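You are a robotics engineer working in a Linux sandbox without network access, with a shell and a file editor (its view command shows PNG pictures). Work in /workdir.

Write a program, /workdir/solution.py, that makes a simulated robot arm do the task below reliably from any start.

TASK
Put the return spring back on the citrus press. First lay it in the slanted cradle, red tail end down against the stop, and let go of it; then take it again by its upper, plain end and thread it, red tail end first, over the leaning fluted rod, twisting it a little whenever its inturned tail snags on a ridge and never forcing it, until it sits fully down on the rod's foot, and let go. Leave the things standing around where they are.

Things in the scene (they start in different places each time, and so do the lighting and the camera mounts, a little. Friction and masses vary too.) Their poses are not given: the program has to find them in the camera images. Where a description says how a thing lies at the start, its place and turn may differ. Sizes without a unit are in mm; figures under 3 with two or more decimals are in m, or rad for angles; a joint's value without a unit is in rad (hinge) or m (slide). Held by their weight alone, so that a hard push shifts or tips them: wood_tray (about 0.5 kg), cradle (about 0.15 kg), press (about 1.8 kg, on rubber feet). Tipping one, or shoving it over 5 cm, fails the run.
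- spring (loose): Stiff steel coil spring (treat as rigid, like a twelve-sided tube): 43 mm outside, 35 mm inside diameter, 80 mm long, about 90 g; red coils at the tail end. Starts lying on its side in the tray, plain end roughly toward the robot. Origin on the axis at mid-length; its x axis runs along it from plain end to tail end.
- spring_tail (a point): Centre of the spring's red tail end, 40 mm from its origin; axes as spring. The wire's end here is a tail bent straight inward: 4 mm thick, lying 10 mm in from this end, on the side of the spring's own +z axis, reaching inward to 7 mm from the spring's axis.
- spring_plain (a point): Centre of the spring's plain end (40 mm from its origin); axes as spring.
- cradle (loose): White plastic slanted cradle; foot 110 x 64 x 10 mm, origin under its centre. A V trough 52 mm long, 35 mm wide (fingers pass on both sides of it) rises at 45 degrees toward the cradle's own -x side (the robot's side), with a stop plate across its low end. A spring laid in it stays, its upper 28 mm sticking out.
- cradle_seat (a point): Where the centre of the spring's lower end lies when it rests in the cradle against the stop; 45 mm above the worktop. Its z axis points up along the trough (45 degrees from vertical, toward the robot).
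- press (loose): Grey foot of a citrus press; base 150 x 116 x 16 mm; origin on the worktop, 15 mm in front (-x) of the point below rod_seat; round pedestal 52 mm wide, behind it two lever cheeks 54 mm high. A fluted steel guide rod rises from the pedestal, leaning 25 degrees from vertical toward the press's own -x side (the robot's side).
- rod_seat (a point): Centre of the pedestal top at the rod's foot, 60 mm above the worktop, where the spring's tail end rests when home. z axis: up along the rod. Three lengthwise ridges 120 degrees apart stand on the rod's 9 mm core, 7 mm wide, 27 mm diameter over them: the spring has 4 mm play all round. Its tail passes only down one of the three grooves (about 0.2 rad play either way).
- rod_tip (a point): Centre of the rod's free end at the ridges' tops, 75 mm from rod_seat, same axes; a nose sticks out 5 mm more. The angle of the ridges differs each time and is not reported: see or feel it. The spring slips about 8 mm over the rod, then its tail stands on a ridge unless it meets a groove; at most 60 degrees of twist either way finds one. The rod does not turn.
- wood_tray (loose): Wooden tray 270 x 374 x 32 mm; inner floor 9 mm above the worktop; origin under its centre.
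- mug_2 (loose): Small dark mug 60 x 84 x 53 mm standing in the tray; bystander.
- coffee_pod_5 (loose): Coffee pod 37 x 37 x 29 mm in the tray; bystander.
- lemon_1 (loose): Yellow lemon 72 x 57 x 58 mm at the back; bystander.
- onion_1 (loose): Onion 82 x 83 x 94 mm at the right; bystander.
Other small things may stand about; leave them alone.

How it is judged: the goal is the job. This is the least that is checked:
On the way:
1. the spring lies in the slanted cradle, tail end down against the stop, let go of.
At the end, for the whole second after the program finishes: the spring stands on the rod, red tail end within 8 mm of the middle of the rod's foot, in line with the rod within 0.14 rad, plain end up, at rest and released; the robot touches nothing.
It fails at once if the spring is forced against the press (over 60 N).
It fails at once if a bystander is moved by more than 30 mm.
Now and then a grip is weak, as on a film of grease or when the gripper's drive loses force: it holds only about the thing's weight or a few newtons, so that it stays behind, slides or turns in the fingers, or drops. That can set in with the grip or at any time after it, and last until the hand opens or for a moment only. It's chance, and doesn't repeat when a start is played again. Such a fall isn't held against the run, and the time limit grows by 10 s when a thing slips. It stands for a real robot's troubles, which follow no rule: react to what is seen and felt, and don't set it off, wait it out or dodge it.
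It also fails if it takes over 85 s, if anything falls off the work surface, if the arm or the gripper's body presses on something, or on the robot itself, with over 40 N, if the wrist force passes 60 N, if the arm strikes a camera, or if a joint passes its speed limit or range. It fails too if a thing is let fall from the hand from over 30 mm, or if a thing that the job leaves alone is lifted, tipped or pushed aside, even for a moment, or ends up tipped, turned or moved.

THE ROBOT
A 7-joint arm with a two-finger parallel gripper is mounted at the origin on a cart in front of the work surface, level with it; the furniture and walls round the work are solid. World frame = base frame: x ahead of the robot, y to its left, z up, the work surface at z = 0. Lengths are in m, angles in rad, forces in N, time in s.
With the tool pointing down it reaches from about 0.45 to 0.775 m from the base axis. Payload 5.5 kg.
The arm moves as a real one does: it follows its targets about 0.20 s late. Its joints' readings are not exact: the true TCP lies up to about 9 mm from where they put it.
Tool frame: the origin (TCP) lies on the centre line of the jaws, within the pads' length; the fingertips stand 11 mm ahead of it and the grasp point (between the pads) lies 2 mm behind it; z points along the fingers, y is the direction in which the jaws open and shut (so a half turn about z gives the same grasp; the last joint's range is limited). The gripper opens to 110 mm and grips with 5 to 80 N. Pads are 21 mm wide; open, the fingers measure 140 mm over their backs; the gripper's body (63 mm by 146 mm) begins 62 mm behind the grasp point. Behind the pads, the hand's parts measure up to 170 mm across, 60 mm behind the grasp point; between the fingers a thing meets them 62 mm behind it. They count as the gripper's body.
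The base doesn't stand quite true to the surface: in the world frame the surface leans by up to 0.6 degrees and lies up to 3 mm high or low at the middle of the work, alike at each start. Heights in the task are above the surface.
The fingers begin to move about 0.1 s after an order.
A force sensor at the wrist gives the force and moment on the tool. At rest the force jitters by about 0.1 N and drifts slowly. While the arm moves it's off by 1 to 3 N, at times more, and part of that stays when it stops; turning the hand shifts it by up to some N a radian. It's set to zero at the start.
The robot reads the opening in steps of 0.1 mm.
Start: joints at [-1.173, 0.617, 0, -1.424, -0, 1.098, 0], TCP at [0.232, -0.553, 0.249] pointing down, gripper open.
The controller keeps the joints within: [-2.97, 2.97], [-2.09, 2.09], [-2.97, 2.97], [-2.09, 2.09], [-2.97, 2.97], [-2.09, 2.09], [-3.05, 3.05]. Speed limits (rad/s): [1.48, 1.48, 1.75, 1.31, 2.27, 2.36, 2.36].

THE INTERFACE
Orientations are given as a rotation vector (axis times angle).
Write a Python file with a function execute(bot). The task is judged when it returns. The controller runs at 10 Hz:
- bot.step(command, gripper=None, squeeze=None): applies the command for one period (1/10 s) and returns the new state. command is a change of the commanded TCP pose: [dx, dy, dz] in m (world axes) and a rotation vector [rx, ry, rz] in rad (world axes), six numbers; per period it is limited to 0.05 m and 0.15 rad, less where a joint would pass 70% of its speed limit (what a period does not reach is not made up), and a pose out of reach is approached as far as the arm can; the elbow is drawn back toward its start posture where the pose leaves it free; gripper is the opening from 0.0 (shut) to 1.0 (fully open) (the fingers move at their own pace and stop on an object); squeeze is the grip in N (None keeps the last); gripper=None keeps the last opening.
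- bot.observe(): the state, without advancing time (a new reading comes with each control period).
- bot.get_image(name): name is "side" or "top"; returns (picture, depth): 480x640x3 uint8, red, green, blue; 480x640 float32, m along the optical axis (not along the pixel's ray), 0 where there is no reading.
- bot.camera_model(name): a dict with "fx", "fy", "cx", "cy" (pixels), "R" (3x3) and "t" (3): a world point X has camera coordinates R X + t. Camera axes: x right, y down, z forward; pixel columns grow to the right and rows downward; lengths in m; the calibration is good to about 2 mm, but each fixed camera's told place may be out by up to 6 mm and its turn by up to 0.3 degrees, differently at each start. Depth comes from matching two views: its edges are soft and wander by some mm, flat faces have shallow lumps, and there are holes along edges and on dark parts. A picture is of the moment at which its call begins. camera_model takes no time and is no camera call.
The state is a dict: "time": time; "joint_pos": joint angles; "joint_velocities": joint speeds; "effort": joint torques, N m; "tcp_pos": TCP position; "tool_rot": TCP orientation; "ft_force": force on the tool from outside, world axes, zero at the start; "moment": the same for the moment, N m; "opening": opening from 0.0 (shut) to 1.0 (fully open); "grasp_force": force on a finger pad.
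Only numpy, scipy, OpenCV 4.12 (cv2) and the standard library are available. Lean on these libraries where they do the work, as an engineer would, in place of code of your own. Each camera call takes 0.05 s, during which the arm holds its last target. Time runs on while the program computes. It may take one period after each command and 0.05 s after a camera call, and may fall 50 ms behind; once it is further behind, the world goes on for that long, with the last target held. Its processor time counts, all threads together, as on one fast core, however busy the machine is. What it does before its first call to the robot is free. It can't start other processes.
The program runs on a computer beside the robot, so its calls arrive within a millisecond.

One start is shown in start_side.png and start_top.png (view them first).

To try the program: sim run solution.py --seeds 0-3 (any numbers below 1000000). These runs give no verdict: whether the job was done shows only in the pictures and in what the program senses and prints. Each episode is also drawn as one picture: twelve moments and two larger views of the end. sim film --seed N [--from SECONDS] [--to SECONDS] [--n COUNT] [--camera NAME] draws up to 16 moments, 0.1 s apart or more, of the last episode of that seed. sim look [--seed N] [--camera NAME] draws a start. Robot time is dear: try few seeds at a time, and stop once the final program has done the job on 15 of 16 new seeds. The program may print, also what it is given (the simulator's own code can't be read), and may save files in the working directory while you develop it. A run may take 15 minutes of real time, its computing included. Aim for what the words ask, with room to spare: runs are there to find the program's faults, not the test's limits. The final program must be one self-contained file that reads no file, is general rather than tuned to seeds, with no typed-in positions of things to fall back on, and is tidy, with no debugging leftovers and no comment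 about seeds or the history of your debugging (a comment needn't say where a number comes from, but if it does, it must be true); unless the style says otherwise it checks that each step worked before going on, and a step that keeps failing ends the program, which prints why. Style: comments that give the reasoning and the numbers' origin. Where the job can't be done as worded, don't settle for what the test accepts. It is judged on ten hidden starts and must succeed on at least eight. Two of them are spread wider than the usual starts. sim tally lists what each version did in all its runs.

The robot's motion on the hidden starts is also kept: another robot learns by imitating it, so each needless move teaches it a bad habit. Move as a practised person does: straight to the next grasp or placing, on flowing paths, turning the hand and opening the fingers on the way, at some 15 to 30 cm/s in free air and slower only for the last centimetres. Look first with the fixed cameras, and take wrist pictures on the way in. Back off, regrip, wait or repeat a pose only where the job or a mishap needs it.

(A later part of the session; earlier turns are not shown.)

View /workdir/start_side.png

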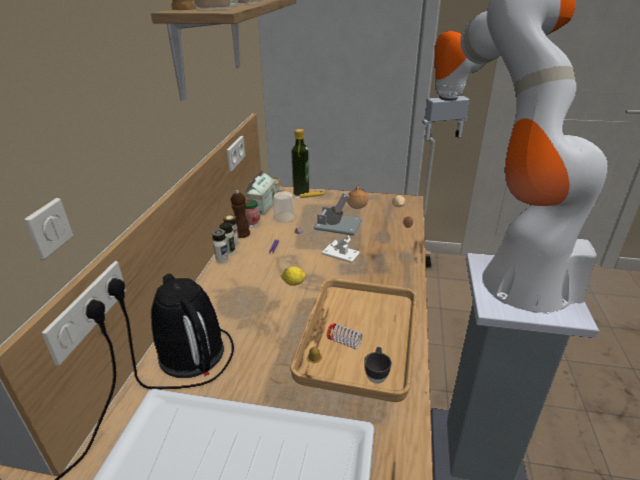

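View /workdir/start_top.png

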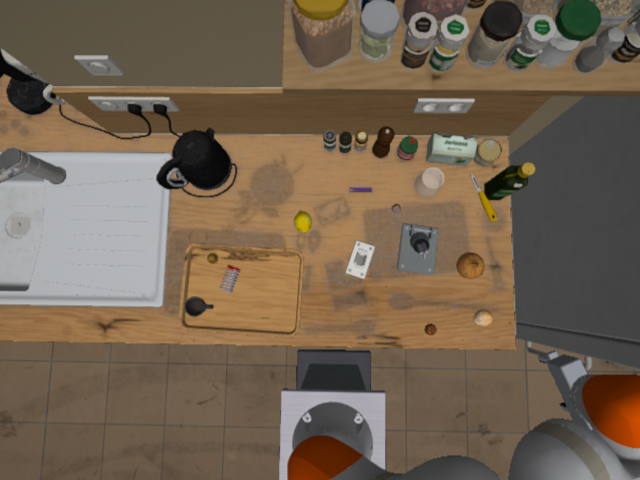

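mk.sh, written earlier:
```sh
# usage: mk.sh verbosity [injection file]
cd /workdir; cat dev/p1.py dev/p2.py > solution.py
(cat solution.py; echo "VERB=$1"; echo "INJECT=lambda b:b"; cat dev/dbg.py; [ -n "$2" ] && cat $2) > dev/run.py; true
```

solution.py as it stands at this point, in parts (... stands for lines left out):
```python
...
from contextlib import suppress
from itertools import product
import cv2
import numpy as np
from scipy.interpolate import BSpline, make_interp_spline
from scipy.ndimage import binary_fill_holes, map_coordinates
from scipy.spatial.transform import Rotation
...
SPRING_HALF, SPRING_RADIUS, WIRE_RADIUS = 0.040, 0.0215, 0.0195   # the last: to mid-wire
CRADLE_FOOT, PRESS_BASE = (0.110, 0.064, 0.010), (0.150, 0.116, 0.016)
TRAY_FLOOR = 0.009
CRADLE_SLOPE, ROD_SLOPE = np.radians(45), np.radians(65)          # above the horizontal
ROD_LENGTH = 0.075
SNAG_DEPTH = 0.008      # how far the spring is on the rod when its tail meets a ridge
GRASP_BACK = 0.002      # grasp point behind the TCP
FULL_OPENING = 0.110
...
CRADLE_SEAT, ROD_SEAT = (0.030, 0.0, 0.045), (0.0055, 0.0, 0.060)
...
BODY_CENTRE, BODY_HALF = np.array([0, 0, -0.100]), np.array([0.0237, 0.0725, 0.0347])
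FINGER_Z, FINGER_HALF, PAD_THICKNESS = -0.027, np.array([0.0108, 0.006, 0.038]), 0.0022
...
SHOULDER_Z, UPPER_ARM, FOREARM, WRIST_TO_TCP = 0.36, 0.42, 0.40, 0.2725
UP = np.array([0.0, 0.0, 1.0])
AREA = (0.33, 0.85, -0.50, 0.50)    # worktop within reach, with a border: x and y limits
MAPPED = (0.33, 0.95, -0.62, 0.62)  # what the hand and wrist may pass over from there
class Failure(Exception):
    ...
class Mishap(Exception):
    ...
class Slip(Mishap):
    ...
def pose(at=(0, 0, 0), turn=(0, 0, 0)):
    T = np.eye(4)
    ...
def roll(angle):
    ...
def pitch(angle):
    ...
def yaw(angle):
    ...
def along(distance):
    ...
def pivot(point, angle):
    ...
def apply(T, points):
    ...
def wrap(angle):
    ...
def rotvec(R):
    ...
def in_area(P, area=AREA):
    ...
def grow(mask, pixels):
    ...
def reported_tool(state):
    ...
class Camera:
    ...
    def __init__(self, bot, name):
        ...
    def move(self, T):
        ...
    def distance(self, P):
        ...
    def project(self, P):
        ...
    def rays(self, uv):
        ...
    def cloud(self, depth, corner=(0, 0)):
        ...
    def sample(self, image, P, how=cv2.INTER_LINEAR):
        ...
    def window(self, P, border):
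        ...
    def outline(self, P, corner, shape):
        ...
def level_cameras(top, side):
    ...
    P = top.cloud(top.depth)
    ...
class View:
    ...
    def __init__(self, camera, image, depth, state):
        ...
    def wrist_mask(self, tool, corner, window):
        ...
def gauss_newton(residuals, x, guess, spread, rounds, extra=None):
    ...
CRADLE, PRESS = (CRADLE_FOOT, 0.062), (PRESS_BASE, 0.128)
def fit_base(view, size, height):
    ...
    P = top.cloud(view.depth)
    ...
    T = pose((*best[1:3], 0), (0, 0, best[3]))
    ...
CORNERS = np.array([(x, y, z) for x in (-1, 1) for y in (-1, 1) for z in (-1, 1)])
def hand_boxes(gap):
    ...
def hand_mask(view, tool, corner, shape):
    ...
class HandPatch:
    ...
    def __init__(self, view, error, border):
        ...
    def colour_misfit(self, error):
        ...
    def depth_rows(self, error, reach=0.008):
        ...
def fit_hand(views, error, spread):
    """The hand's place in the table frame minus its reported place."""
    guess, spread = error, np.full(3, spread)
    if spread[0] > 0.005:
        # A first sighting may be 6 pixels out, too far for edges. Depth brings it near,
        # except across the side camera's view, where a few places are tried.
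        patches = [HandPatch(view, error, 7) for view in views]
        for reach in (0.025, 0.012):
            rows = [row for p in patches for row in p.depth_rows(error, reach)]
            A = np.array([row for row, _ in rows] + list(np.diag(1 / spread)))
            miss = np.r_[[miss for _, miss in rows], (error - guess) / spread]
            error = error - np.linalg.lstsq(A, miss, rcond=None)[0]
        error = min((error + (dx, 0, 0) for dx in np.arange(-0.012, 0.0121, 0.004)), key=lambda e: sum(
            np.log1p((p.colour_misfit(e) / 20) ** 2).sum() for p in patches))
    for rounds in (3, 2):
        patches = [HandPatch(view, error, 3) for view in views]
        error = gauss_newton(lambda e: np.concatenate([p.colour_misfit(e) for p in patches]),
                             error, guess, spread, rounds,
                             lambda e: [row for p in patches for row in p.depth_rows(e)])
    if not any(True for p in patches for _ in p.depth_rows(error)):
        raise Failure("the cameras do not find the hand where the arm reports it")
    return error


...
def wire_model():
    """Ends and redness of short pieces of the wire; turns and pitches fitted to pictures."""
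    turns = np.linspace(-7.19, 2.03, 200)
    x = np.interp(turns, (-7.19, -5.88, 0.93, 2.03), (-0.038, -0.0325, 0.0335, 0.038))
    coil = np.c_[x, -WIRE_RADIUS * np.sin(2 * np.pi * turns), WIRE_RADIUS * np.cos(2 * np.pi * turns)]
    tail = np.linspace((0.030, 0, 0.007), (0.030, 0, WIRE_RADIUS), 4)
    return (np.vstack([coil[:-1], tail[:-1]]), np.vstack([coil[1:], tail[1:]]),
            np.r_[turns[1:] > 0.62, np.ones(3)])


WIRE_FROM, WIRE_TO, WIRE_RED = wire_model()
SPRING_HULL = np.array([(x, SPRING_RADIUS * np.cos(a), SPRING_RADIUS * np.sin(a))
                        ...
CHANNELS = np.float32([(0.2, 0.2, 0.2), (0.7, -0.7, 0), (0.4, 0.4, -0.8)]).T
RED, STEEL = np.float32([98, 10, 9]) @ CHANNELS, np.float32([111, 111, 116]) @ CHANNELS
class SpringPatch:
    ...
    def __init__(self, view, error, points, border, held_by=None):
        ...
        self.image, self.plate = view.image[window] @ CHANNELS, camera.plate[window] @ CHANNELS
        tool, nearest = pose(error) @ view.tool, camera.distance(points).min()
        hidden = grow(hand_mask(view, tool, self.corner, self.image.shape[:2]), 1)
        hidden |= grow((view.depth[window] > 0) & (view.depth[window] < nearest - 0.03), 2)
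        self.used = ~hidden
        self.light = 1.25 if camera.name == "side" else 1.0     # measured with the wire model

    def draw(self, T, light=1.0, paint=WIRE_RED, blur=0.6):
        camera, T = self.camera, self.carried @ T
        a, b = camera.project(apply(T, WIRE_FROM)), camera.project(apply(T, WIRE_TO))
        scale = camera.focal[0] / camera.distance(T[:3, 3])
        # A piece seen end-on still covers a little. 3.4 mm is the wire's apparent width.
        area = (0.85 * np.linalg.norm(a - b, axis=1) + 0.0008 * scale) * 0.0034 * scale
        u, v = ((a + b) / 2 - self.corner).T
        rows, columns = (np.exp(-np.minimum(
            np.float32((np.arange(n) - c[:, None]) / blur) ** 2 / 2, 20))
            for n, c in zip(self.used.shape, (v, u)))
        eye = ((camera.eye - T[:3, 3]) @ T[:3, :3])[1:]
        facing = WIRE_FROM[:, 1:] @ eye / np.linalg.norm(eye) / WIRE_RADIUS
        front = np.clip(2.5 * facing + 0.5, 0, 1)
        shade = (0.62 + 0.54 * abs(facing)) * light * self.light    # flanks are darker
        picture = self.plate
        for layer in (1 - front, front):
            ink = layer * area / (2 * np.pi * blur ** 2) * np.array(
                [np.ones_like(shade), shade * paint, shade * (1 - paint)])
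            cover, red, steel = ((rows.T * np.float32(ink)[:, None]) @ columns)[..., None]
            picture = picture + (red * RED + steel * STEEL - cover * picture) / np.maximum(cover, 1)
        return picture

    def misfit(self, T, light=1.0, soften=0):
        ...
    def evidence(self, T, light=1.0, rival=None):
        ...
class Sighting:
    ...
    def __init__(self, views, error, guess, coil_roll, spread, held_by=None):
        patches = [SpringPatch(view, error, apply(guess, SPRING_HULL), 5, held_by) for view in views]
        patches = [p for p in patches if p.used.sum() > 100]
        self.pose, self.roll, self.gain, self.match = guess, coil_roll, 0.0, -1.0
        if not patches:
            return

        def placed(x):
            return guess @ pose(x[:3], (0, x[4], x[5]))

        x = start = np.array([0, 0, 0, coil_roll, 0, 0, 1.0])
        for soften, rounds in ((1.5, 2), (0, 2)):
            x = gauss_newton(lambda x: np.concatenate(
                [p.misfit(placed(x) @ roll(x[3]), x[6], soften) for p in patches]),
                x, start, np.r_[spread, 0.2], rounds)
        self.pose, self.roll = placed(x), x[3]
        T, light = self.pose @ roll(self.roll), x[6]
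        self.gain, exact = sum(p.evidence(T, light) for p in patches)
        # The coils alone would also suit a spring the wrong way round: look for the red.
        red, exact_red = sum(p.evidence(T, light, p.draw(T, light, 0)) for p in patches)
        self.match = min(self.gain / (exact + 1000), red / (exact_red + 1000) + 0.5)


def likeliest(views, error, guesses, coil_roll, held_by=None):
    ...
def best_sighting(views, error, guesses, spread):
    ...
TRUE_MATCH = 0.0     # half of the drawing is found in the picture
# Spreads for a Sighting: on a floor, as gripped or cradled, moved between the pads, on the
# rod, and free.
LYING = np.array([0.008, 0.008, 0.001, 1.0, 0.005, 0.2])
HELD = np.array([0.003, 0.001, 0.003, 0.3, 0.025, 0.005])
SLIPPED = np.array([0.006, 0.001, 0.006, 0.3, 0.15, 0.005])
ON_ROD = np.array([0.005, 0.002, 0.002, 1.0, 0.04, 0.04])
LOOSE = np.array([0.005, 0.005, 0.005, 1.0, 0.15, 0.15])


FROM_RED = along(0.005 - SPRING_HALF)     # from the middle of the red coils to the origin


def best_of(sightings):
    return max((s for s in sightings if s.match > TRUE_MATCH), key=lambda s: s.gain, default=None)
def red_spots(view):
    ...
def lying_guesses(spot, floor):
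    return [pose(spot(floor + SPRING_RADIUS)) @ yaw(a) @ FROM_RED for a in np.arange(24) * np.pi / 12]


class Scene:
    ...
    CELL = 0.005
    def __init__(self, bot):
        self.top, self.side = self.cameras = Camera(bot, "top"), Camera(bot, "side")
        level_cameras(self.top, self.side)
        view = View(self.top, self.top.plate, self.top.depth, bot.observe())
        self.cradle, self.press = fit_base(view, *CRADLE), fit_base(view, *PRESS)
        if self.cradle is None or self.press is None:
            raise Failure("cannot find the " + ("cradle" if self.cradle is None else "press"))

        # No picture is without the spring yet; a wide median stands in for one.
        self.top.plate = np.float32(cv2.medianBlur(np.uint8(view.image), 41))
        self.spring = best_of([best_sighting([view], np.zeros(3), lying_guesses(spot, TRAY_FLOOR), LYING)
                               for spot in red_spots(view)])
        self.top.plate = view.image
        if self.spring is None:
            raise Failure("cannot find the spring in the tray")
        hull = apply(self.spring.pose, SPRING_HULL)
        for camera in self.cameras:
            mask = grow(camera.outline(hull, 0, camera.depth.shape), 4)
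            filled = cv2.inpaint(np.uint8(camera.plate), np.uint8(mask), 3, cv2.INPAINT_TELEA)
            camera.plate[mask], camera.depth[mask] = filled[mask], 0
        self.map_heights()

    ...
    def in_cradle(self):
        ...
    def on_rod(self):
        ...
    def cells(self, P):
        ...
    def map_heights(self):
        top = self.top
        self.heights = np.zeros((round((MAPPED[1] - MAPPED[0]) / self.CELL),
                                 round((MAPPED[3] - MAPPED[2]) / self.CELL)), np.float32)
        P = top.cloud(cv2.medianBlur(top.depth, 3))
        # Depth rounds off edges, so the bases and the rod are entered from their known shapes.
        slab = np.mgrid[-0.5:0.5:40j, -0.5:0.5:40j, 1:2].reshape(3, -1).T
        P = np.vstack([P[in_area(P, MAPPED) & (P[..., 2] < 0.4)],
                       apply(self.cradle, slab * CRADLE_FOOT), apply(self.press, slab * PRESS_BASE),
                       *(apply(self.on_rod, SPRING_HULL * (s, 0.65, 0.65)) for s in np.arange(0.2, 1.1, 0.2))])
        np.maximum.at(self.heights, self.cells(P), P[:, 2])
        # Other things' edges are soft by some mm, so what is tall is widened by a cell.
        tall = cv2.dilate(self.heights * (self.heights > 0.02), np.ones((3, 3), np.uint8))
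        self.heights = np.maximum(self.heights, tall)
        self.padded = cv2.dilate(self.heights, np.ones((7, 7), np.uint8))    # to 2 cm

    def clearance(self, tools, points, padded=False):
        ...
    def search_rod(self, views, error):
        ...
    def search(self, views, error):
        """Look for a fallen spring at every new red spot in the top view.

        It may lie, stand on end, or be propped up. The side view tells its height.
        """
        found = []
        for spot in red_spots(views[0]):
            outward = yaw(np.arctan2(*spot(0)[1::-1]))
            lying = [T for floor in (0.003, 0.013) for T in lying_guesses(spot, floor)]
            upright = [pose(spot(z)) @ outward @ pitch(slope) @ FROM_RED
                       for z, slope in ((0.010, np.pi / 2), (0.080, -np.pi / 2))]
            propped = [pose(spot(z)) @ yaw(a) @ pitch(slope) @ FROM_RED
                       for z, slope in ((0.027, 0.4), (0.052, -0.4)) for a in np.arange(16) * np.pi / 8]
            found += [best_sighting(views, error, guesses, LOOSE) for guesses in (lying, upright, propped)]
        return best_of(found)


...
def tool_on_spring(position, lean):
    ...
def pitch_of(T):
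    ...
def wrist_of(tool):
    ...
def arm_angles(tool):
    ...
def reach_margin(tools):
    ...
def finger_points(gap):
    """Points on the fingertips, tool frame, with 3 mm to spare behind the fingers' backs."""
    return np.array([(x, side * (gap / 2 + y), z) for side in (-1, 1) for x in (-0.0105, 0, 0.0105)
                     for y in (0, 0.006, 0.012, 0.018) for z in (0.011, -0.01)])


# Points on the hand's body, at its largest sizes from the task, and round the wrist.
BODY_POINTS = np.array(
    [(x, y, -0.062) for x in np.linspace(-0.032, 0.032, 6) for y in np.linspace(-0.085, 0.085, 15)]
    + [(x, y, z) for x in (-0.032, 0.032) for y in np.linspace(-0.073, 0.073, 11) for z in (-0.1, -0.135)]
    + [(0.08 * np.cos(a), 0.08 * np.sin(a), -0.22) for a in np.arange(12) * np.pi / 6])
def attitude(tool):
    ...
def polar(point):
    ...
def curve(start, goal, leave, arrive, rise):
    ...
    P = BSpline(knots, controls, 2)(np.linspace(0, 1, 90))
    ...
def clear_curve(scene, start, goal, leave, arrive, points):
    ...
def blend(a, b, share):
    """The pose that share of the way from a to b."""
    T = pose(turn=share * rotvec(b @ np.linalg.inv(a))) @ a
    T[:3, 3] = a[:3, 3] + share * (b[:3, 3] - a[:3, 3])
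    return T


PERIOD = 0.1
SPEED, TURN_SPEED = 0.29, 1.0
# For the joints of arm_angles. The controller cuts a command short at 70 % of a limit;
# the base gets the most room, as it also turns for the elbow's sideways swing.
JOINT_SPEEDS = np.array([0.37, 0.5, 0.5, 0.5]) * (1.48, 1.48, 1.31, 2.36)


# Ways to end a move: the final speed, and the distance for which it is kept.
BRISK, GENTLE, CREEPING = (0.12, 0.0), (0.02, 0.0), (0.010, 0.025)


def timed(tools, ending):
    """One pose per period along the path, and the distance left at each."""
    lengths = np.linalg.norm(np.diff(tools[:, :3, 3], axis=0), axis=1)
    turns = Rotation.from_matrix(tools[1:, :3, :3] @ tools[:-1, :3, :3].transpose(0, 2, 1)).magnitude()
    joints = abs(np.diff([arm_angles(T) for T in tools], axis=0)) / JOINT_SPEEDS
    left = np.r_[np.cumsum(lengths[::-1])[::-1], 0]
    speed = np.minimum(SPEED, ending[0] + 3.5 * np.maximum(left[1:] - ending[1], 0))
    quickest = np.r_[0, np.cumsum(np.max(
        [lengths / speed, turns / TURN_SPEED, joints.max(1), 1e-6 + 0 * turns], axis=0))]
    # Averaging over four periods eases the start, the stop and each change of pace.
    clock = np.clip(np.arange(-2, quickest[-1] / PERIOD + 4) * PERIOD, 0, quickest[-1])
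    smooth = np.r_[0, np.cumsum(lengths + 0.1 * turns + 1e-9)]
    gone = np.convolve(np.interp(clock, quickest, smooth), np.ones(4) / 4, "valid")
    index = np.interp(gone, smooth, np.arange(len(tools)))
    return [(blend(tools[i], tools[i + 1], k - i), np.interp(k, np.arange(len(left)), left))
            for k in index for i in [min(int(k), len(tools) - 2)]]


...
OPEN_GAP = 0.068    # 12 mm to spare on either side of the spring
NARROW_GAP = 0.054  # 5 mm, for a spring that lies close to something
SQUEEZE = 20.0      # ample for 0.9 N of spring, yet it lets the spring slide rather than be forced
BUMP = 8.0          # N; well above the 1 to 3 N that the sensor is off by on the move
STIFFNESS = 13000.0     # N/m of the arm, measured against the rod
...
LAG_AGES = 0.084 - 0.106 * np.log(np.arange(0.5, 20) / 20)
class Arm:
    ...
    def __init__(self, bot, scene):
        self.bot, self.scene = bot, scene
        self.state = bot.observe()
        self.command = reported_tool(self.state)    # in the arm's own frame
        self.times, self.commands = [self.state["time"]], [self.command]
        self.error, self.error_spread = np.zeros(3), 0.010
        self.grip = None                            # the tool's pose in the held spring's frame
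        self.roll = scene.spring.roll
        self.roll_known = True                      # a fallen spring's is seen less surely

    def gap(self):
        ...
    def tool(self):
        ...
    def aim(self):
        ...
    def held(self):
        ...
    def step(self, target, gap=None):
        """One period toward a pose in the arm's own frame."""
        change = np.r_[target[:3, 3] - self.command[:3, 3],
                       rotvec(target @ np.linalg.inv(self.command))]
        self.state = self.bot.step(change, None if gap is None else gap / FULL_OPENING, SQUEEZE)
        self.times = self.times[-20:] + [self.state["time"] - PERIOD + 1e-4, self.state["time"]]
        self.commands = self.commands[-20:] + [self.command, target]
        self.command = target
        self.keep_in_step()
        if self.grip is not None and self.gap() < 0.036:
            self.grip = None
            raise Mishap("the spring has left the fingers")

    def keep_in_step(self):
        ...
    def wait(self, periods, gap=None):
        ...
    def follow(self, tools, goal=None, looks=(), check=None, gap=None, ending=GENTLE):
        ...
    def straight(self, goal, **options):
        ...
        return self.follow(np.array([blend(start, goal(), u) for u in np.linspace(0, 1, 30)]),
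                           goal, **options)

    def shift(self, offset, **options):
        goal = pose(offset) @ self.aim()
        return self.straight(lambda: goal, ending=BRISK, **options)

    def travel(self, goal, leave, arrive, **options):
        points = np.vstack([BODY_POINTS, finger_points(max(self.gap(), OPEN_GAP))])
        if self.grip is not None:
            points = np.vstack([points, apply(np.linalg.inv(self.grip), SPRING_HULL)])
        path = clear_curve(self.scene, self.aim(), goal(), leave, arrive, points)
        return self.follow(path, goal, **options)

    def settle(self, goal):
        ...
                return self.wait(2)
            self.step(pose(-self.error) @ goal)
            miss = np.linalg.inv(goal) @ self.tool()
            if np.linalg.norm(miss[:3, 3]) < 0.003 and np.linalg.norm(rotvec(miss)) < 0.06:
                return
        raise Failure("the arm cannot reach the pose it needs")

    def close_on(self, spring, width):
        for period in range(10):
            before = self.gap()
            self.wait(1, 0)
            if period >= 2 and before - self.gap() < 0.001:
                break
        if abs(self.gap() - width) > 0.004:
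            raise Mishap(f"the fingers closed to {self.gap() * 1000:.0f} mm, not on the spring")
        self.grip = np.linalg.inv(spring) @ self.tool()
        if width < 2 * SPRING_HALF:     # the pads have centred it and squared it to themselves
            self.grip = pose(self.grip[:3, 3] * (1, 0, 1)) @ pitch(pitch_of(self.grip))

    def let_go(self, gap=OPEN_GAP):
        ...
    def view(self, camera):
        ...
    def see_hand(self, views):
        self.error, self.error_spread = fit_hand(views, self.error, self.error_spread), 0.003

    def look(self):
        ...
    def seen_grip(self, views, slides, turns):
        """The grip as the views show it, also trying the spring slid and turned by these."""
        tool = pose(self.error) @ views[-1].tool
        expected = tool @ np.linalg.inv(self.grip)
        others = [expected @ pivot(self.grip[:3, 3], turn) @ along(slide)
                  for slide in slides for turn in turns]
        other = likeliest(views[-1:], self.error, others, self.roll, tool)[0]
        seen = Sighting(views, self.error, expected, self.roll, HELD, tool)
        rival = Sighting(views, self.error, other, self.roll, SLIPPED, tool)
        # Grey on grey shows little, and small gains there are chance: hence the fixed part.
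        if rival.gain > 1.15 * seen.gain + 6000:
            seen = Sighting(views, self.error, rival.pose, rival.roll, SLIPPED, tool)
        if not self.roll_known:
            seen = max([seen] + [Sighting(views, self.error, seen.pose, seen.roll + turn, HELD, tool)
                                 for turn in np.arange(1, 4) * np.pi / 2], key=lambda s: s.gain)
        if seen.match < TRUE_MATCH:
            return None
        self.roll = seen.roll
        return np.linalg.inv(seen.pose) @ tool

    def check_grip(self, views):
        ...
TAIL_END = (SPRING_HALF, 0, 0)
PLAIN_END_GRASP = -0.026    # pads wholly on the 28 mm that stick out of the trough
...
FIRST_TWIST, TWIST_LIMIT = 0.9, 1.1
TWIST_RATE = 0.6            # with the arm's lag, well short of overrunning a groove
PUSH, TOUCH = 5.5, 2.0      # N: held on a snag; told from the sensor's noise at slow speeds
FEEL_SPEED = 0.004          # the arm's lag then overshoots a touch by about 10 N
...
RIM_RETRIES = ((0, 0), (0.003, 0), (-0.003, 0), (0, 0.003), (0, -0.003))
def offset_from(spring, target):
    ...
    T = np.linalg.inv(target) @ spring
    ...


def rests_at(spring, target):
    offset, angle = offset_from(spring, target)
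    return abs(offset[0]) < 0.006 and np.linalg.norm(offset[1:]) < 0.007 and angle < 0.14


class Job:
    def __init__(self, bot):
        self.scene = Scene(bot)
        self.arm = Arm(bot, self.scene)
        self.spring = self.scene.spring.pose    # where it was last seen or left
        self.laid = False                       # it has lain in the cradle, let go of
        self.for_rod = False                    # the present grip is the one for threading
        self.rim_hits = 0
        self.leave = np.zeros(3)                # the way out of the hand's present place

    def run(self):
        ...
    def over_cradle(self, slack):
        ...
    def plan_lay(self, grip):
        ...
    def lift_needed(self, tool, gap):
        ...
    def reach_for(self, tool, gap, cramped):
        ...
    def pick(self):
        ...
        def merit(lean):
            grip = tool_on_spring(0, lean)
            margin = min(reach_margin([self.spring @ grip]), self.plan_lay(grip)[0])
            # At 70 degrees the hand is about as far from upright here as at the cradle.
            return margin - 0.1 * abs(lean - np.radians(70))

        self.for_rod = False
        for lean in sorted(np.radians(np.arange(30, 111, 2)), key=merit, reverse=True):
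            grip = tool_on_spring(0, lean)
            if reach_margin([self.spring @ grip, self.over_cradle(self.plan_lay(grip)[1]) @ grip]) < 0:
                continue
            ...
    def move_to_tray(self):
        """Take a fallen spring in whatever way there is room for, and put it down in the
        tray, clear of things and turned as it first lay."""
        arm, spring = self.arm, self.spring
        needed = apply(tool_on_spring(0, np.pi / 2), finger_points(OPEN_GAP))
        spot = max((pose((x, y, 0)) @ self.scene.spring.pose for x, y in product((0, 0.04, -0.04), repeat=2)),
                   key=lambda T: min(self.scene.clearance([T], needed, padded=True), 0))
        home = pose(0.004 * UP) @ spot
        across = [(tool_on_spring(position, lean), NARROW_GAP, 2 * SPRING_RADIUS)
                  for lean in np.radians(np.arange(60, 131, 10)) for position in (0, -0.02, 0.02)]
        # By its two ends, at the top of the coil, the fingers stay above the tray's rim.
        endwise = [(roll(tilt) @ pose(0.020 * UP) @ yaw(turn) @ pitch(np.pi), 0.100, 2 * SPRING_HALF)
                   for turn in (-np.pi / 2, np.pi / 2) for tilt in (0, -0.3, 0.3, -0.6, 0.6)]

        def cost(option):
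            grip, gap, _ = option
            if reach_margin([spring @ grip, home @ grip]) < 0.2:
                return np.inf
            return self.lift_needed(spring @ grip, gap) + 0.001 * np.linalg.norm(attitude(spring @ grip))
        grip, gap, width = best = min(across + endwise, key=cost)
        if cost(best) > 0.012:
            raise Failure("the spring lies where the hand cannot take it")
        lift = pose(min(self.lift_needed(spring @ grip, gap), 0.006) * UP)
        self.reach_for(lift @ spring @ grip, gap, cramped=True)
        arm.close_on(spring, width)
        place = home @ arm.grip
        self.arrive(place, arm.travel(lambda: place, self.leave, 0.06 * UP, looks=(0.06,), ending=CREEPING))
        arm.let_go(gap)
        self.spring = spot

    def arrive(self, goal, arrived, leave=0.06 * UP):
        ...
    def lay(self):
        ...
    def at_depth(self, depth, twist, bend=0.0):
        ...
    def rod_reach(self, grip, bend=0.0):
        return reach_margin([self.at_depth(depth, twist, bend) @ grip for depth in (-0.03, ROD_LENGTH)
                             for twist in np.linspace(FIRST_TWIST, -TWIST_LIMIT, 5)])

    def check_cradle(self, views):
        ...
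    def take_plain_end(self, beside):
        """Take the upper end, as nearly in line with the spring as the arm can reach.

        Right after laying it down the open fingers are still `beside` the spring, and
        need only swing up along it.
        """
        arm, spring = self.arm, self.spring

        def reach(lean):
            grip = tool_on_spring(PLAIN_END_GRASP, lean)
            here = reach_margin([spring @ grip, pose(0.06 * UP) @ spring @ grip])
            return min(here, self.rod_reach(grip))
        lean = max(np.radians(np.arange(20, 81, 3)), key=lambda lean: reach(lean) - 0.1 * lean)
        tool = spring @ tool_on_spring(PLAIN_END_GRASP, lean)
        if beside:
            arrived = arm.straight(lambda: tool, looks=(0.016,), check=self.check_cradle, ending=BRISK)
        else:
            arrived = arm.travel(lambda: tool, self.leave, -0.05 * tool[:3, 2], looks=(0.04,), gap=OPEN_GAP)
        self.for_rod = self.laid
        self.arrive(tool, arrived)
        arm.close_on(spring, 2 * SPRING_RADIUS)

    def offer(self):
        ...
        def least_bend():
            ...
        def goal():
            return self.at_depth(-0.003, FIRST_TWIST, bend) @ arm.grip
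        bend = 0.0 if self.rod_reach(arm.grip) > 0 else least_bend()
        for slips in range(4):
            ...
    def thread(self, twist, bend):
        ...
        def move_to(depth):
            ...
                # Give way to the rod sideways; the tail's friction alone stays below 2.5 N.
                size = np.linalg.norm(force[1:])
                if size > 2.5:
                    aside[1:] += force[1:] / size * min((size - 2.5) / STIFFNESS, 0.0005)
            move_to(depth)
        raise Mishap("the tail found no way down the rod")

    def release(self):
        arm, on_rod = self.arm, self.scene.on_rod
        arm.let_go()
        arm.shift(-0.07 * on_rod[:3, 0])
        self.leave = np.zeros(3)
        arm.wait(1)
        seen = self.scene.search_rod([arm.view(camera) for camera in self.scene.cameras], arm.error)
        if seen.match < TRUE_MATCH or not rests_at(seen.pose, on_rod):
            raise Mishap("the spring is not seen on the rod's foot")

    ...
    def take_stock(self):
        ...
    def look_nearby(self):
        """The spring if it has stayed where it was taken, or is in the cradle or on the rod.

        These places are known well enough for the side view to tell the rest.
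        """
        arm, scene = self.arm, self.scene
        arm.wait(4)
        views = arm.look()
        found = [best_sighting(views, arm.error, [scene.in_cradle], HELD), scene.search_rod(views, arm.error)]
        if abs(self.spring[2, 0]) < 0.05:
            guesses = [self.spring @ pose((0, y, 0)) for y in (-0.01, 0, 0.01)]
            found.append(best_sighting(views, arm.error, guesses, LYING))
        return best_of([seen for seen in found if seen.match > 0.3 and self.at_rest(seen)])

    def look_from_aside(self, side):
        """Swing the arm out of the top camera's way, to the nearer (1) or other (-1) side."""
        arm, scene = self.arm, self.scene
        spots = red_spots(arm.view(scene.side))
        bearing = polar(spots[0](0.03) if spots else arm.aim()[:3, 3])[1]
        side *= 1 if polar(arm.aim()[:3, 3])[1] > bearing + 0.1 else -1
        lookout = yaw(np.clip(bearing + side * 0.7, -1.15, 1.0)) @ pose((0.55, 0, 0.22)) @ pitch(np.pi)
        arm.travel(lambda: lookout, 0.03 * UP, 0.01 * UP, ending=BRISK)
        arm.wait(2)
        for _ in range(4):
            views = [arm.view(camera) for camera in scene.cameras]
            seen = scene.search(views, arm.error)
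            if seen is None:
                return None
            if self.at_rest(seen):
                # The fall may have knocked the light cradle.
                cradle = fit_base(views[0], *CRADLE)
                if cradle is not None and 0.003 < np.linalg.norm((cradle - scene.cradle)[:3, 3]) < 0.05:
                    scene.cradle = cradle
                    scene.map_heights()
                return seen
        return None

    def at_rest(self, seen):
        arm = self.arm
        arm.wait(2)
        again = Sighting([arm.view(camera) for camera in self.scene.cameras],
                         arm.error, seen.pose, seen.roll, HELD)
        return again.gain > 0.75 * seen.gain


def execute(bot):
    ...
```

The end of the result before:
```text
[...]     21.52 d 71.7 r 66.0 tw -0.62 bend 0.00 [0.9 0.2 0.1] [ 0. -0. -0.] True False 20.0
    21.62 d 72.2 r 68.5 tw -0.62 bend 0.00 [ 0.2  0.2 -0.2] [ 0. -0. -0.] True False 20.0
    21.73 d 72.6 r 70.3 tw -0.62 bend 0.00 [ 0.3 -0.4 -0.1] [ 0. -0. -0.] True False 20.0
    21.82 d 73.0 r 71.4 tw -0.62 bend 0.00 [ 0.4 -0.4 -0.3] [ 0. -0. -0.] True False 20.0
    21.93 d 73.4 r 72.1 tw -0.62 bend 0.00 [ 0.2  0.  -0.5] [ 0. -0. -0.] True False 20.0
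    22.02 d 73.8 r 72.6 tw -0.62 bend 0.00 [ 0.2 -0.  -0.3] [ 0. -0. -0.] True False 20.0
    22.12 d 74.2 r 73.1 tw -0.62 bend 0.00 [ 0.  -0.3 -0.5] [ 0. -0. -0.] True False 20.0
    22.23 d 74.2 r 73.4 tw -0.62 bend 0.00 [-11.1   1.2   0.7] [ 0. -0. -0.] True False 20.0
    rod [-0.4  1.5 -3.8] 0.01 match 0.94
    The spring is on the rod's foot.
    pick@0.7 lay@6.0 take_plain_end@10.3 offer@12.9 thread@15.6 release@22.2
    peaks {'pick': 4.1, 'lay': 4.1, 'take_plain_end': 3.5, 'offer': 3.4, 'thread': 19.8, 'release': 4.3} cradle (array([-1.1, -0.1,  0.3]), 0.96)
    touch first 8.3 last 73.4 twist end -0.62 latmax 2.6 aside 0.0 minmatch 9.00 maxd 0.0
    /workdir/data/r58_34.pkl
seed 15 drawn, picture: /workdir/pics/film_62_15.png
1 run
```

```bash
cd /workdir && ls pics | grep _15
```

View /workdir/pics/film_61_15.png

```text
film_61_15.png
film_62_15.png
```

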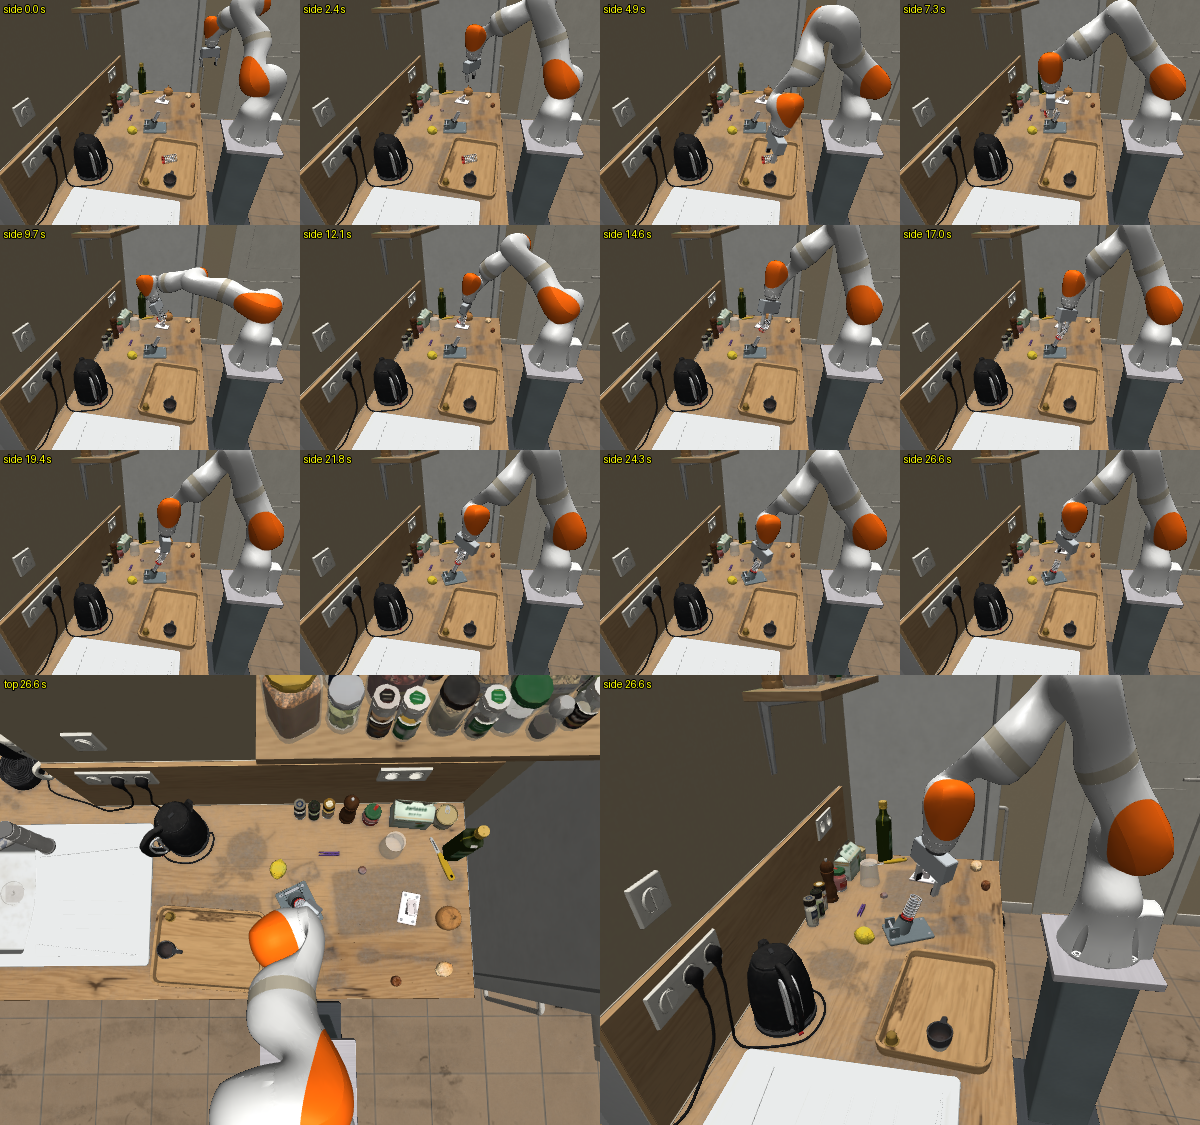

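```bash
cd /workdir && cp dev/p1.py dev/p1.bak && cp dev/p2.py dev/p2.bak && cat > dev/ed.py <<'EOF'
def sub(f, pairs):
    s=open(f).read()
    for a,b in pairs:
        assert s.count(a)==1,(s.count(a),a)
        s=s.replace(a,b)
    open(f,'w').write(s)
sub('dev/p1.py',[
('''    """The hand's place in the table frame minus its reported place."""''',
 '''    """The hand's place in the table frame minus its reported place; None if it is not seen."""'''),
('''        error = min((error + (dx, 0, 0) for dx in np.arange(-0.012, 0.0121, 0.004)), key=lambda e: sum(
            np.log1p((p.colour_misfit(e) / 20) ** 2).sum() for p in patches))
''','''        places = [error + (dx, 0, 0) for dx in np.linspace(-0.012, 0.012, 7)]
        error = min(places, key=lambda e: sum(
            np.log1p((p.colour_misfit(e) / 20) ** 2).sum() for p in patches))
'''),
('''    if not any(True for p in patches for _ in p.depth_rows(error)):
        raise Failure("the cameras do not find the hand where the arm reports it")
    return error
''','''    faces_seen = [row for p in patches for row in p.depth_rows(error)]
    return error if faces_seen else None
'''),
('''    coil = np.c_[x, -WIRE_RADIUS * np.sin(2 * np.pi * turns), WIRE_RADIUS * np.cos(2 * np.pi * turns)]
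''','''    angle = 2 * np.pi * turns
    coil = np.c_[x, -WIRE_RADIUS * np.sin(angle), WIRE_RADIUS * np.cos(angle)]
'''),
('''        patches = [SpringPatch(view, error, apply(guess, SPRING_HULL), 5, held_by) for view in views]
''','''        hull = apply(guess, SPRING_HULL)
        patches = [SpringPatch(view, error, hull, 5, held_by) for view in views]
'''),
('''    def draw(self, T, light=1.0, paint=WIRE_RED, blur=0.6):
        camera, T''','''    def draw(self, T, light=1.0, paint=WIRE_RED):
        """The plate with the wire's pieces dabbed on it, far side first."""
        blur = 0.6      # pixels
        camera, T'''),
('''LOOSE = np.array([0.005, 0.005, 0.005, 1.0, 0.15, 0.15])


FROM_RED''','''LOOSE = np.array([0.005, 0.005, 0.005, 1.0, 0.15, 0.15])
FROM_RED'''),
('''    return [pose(spot(floor + SPRING_RADIUS)) @ yaw(a) @ FROM_RED for a in np.arange(24) * np.pi / 12]
''','''    red_end = pose(spot(floor + SPRING_RADIUS))
    return [red_end @ yaw(a) @ FROM_RED for a in np.arange(24) * np.pi / 12]
'''),
('''        self.spring = best_of([best_sighting([view], np.zeros(3), lying_guesses(spot, TRAY_FLOOR), LYING)
                               for spot in red_spots(view)])
''','''        self.spring = best_of(
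            best_sighting([view], np.zeros(3), lying_guesses(spot, TRAY_FLOOR), LYING)
            for spot in red_spots(view))
'''),
('''        P = np.vstack([P[in_area(P, MAPPED) & (P[..., 2] < 0.4)],
                       apply(self.cradle, slab * CRADLE_FOOT), apply(self.press, slab * PRESS_BASE),
                       *(apply(self.on_rod, SPRING_HULL * (s, 0.65, 0.65)) for s in np.arange(0.2, 1.1, 0.2))])
''','''        rod = np.vstack([SPRING_HULL * (s, 0.65, 0.65) for s in np.arange(0.2, 1.1, 0.2)])
        P = np.vstack([P[in_area(P, MAPPED) & (P[..., 2] < 0.4)], apply(self.on_rod, rod),
                       apply(self.cradle, slab * CRADLE_FOOT),
                       apply(self.press, slab * PRESS_BASE)])
'''),
('''                       for z, slope in ((0.027, 0.4), (0.052, -0.4)) for a in np.arange(16) * np.pi / 8]
            found += [best_sighting(views, error, guesses, LOOSE) for guesses in (lying, upright, propped)]
''','''                       for z, slope in ((0.027, 0.4), (0.052, -0.4))
                       for a in np.arange(16) * np.pi / 8]
            found += [best_sighting(views, error, guesses, LOOSE)
                      for guesses in (lying, upright, propped)]
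'''),
])
sub('dev/p2.py',[
('''    + [(x, y, z) for x in (-0.032, 0.032) for y in np.linspace(-0.073, 0.073, 11) for z in (-0.1, -0.135)]
''','''    + list(product((-0.032, 0.032), np.linspace(-0.073, 0.073, 11), (-0.1, -0.135)))
'''),
('''SPEED, TURN_SPEED = 0.29, 1.0
''','''SPEED, TURN_SPEED = 0.29, 1.0   # the task asks for up to 0.3 m/s; the controller allows 1.5 rad/s
'''),
('''1.31, 2.36)


# Ways''','''1.31, 2.36)
# Ways'''),
('''    turns = Rotation.from_matrix(tools[1:, :3, :3] @ tools[:-1, :3, :3].transpose(0, 2, 1)).magnitude()
''','''    rotations = Rotation.from_matrix(tools[:, :3, :3])
    turns = (rotations[1:] * rotations[:-1].inv()).magnitude()
'''),
('''        self.error, self.error_spread = np.zeros(3), 0.010
''','''        self.error, self.error_spread = np.zeros(3), 0.010      # true minus reported place
        self.unseen = 0                             # looks in a row that did not show the hand
'''),
('''        self.error, self.error_spread = fit_hand(views, self.error, self.error_spread), 0.003
''','''        """Update the arm's error. It changes by only some 3 mm from one look to the next."""
        error = fit_hand(views, self.error, self.error_spread)
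        self.unseen = self.unseen + 1 if error is None else 0
        if error is not None:
            self.error, self.error_spread = error, 0.003
        elif self.unseen > 2:
            raise Failure("the cameras do not find the hand where the arm reports it")
'''),
('''        if self.grip is not None and self.gap() < 0.036:
''','''        if self.grip is not None and self.gap() < 0.036:    # the spring is 43 mm thick
'''),
('''            seen = max([seen] + [Sighting(views, self.error, seen.pose, seen.roll + turn, HELD, tool)
                                 for turn in np.arange(1, 4) * np.pi / 2], key=lambda s: s.gain)
''','''            rolled = [Sighting(views, self.error, seen.pose, seen.roll + turn, HELD, tool)
                      for turn in np.arange(1, 4) * np.pi / 2]
            seen = max([seen] + rolled, key=lambda s: s.gain)
'''),
('''    offset, angle = offset_from(spring, target)
    return abs(offset[0]) < 0.006 and np.linalg.norm(offset[1:]) < 0.007 and angle < 0.14
''','''    """The task's limits; along the axis a little less, as that tells whether it is down."""
    offset, angle = offset_from(spring, target)
    return abs(offset[0]) < 0.006 and np.linalg.norm(offset[1:]) < 0.008 and angle < 0.14
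'''),
('''            if reach_margin([self.spring @ grip, self.over_cradle(self.plan_lay(grip)[1]) @ grip]) < 0:
''','''            place = self.over_cradle(self.plan_lay(grip)[1])
            if reach_margin([self.spring @ grip, place @ grip]) < 0:
'''),
('''        spot = max((pose((x, y, 0)) @ self.scene.spring.pose for x, y in product((0, 0.04, -0.04), repeat=2)),
                   key=lambda T: min(self.scene.clearance([T], needed, padded=True), 0))
''','''        spots = [pose((x, y, 0)) @ self.scene.spring.pose
                 for x, y in product((0, 0.04, -0.04), repeat=2)]
        spot = max(spots, key=lambda T: min(self.scene.clearance([T], needed, padded=True), 0))
'''),
('''        endwise = [(roll(tilt) @ pose(0.020 * UP) @ yaw(turn) @ pitch(np.pi), 0.100, 2 * SPRING_HALF)
                   for turn''','''        endwise = [(roll(tilt) @ pose(0.02 * UP) @ yaw(turn) @ pitch(np.pi), 0.1, 2 * SPRING_HALF)
                   for turn'''),
('''            return self.lift_needed(spring @ grip, gap) + 0.001 * np.linalg.norm(attitude(spring @ grip))
''','''            tool = spring @ grip
            return self.lift_needed(tool, gap) + 0.001 * np.linalg.norm(attitude(tool))

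'''),
('''        self.arrive(place, arm.travel(lambda: place, self.leave, 0.06 * UP, looks=(0.06,), ending=CREEPING))
''','''        arrived = arm.travel(lambda: place, self.leave, 0.06 * UP, looks=(0.06,), ending=CREEPING)
        self.arrive(place, arrived)
'''),
('''        return reach_margin([self.at_depth(depth, twist, bend) @ grip for depth in (-0.03, ROD_LENGTH)
                             for twist in np.linspace(FIRST_TWIST, -TWIST_LIMIT, 5)])
''','''        twists = np.linspace(FIRST_TWIST, -TWIST_LIMIT, 5)
        return reach_margin([self.at_depth(depth, twist, bend) @ grip
                             for depth, twist in product((-0.03, ROD_LENGTH), twists)])
'''),
('''            return min(here, self.rod_reach(grip))
        lean''','''            return min(here, self.rod_reach(grip))

        lean'''),
('''            arrived = arm.straight(lambda: tool, looks=(0.016,), check=self.check_cradle, ending=BRISK)
''','''            arrived = arm.straight(lambda: tool, looks=(0.016,), check=self.check_cradle,
                                   ending=BRISK)
'''),
('''-0.05 * tool[:3, 2], looks=(0.04,), gap=OPEN_GAP)
''','''-0.05 * tool[:3, 2], looks=(0.04,),
                                 gap=OPEN_GAP)
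'''),
('''FIRST_TWIST, bend) @ arm.grip
        bend =''','''FIRST_TWIST, bend) @ arm.grip

        bend ='''),
('''        found = [best_sighting(views, arm.error, [scene.in_cradle], HELD), scene.search_rod(views, arm.error)]
''','''        found = [best_sighting(views, arm.error, [scene.in_cradle], HELD),
                 scene.search_rod(views, arm.error)]
'''),
('''        lookout = yaw(np.clip(bearing + side * 0.7, -1.15, 1.0)) @ pose((0.55, 0, 0.22)) @ pitch(np.pi)
''','''        swing = np.clip(bearing + side * 0.7, -1.15, 1.0)   # to the right, as far as the start
        lookout = yaw(swing) @ pose((0.55, 0, 0.22)) @ pitch(np.pi)
'''),
('''                if cradle is not None and 0.003 < np.linalg.norm((cradle - scene.cradle)[:3, 3]) < 0.05:
''','''                moved = 0 if cradle is None else np.linalg.norm((cradle - scene.cradle)[:3, 3])
                if 0.003 < moved < 0.05:
'''),
('''    def at_rest(self, seen):
''','''    def at_rest(self, seen):
        """A rolling spring would suit the same drawing less well a moment later."""
'''),
('''    def release(self):
''','''    def release(self):
        """Let go, draw back along the rod, and see that the spring is home."""
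'''),
('''class Job:
''','''class Job:
    """The steps in their order. After a mishap it goes on from where the spring is found."""

'''),
('''    def close_on(self, spring, width):
''','''    def close_on(self, spring, width):
        """Close until the fingers stop, which must be at the spring's width."""
'''),
('''    def travel(self, goal, leave, arrive, **options):
''','''    def travel(self, goal, leave, arrive, **options):
        """Go to goal() on a curve that keeps the hand, and what it holds, clear of things."""
'''),
])
EOF
python3 dev/ed.py && sh dev/mk.sh 0 && awk 'length>100{print FILENAME":"FNR": "length}' solution.py; python3 -m pyflakes solution.py 2>&1 | head; python3 - <<'EOF'
import re,ast
s=open('/workdir/solution.py').read()
t=ast.parse(s)
names=set()
for n in ast.walk(t):
    if isinstance(n,(ast.FunctionDef,ast.ClassDef)): names.add(n.name)
    if isinstance(n,ast.Name): names.add(n.id)
    if isinstance(n,ast.Attribute) and isinstance(n.ctx,ast.Store): names.add(n.attr)
    if isinstance(n,ast.arg): names.add(n.arg)
print([n for n in names if len(re.findall(r'\b'+n+r'\b',s))<2])
EOF
cat dev/inj.py
```

```text
['enumerate', 'bool', 'tuple', 'zip', 'execute']
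class _B:
    def __init__(s,b): s.b=b; s.n={}; s.left=0; s.done=False; s.weak=False
    def __getattr__(s,k): return getattr(s.b,k)
    def step(s,c,g=None,q=None):
        j=_S['job']; key=int(j.scene.in_cradle[0,3]*1e3+.5); mode,ph,n,val=next(v for k,v in MODES.items() if abs(k-key)<=2)
        s.n[_S['ph']]=s.n.get(_S['ph'],0)+1
        if g is not None and g>0: s.weak=False
        if not s.done and _S['ph']==ph and s.n[ph]==n:
            s.done=True; print(_t(j.arm),'INJECT',mode,val,j.arm.state['tcp_pos']*1e3)
            if mode=='drop': s.left=5
            if mode=='weak': s.weak=True; s.g=j.arm.gap()-val
        if s.left: s.left-=1; g=(0.0445/.11 if s.left else 0)
        if s.weak: g=s.g/.11 if j.arm.state['grasp_force']>0.02 or s.n[ph]<n+3 else 0
        return s.b.step(c,g,q)
INJECT=_B
def _pre(j):
    key=int(j.scene.in_cradle[0,3]*1e3+.5); mode,ph,n,val=next(v for k,v in MODES.items() if abs(k-key)<=2)
    if mode=='turn' and not _S.get('turned'): _S['turned']=1; _S['val']=val
_tos=tool_on_spring
_co=Arm.close_on
def _close(a,*spring):
    key=int(a.scene.in_cradle[0,3]*1e3+.5); mode,ph,n,val=next(v for k,v in MODES.items() if abs(k-key)<=2)
    if mode=='turn' and _S['ph']==ph and not _S.get('turned'):
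        _S['turned']=1; T=a.aim(); G=T@pitch(val); a.straight(lambda:G); a.wait(3); _co(a,*spring); a.grip=a.grip@pitch(-val); print('INJECT turn',val)
    else: _co(a,*spring)
Arm.close_on=_close
```

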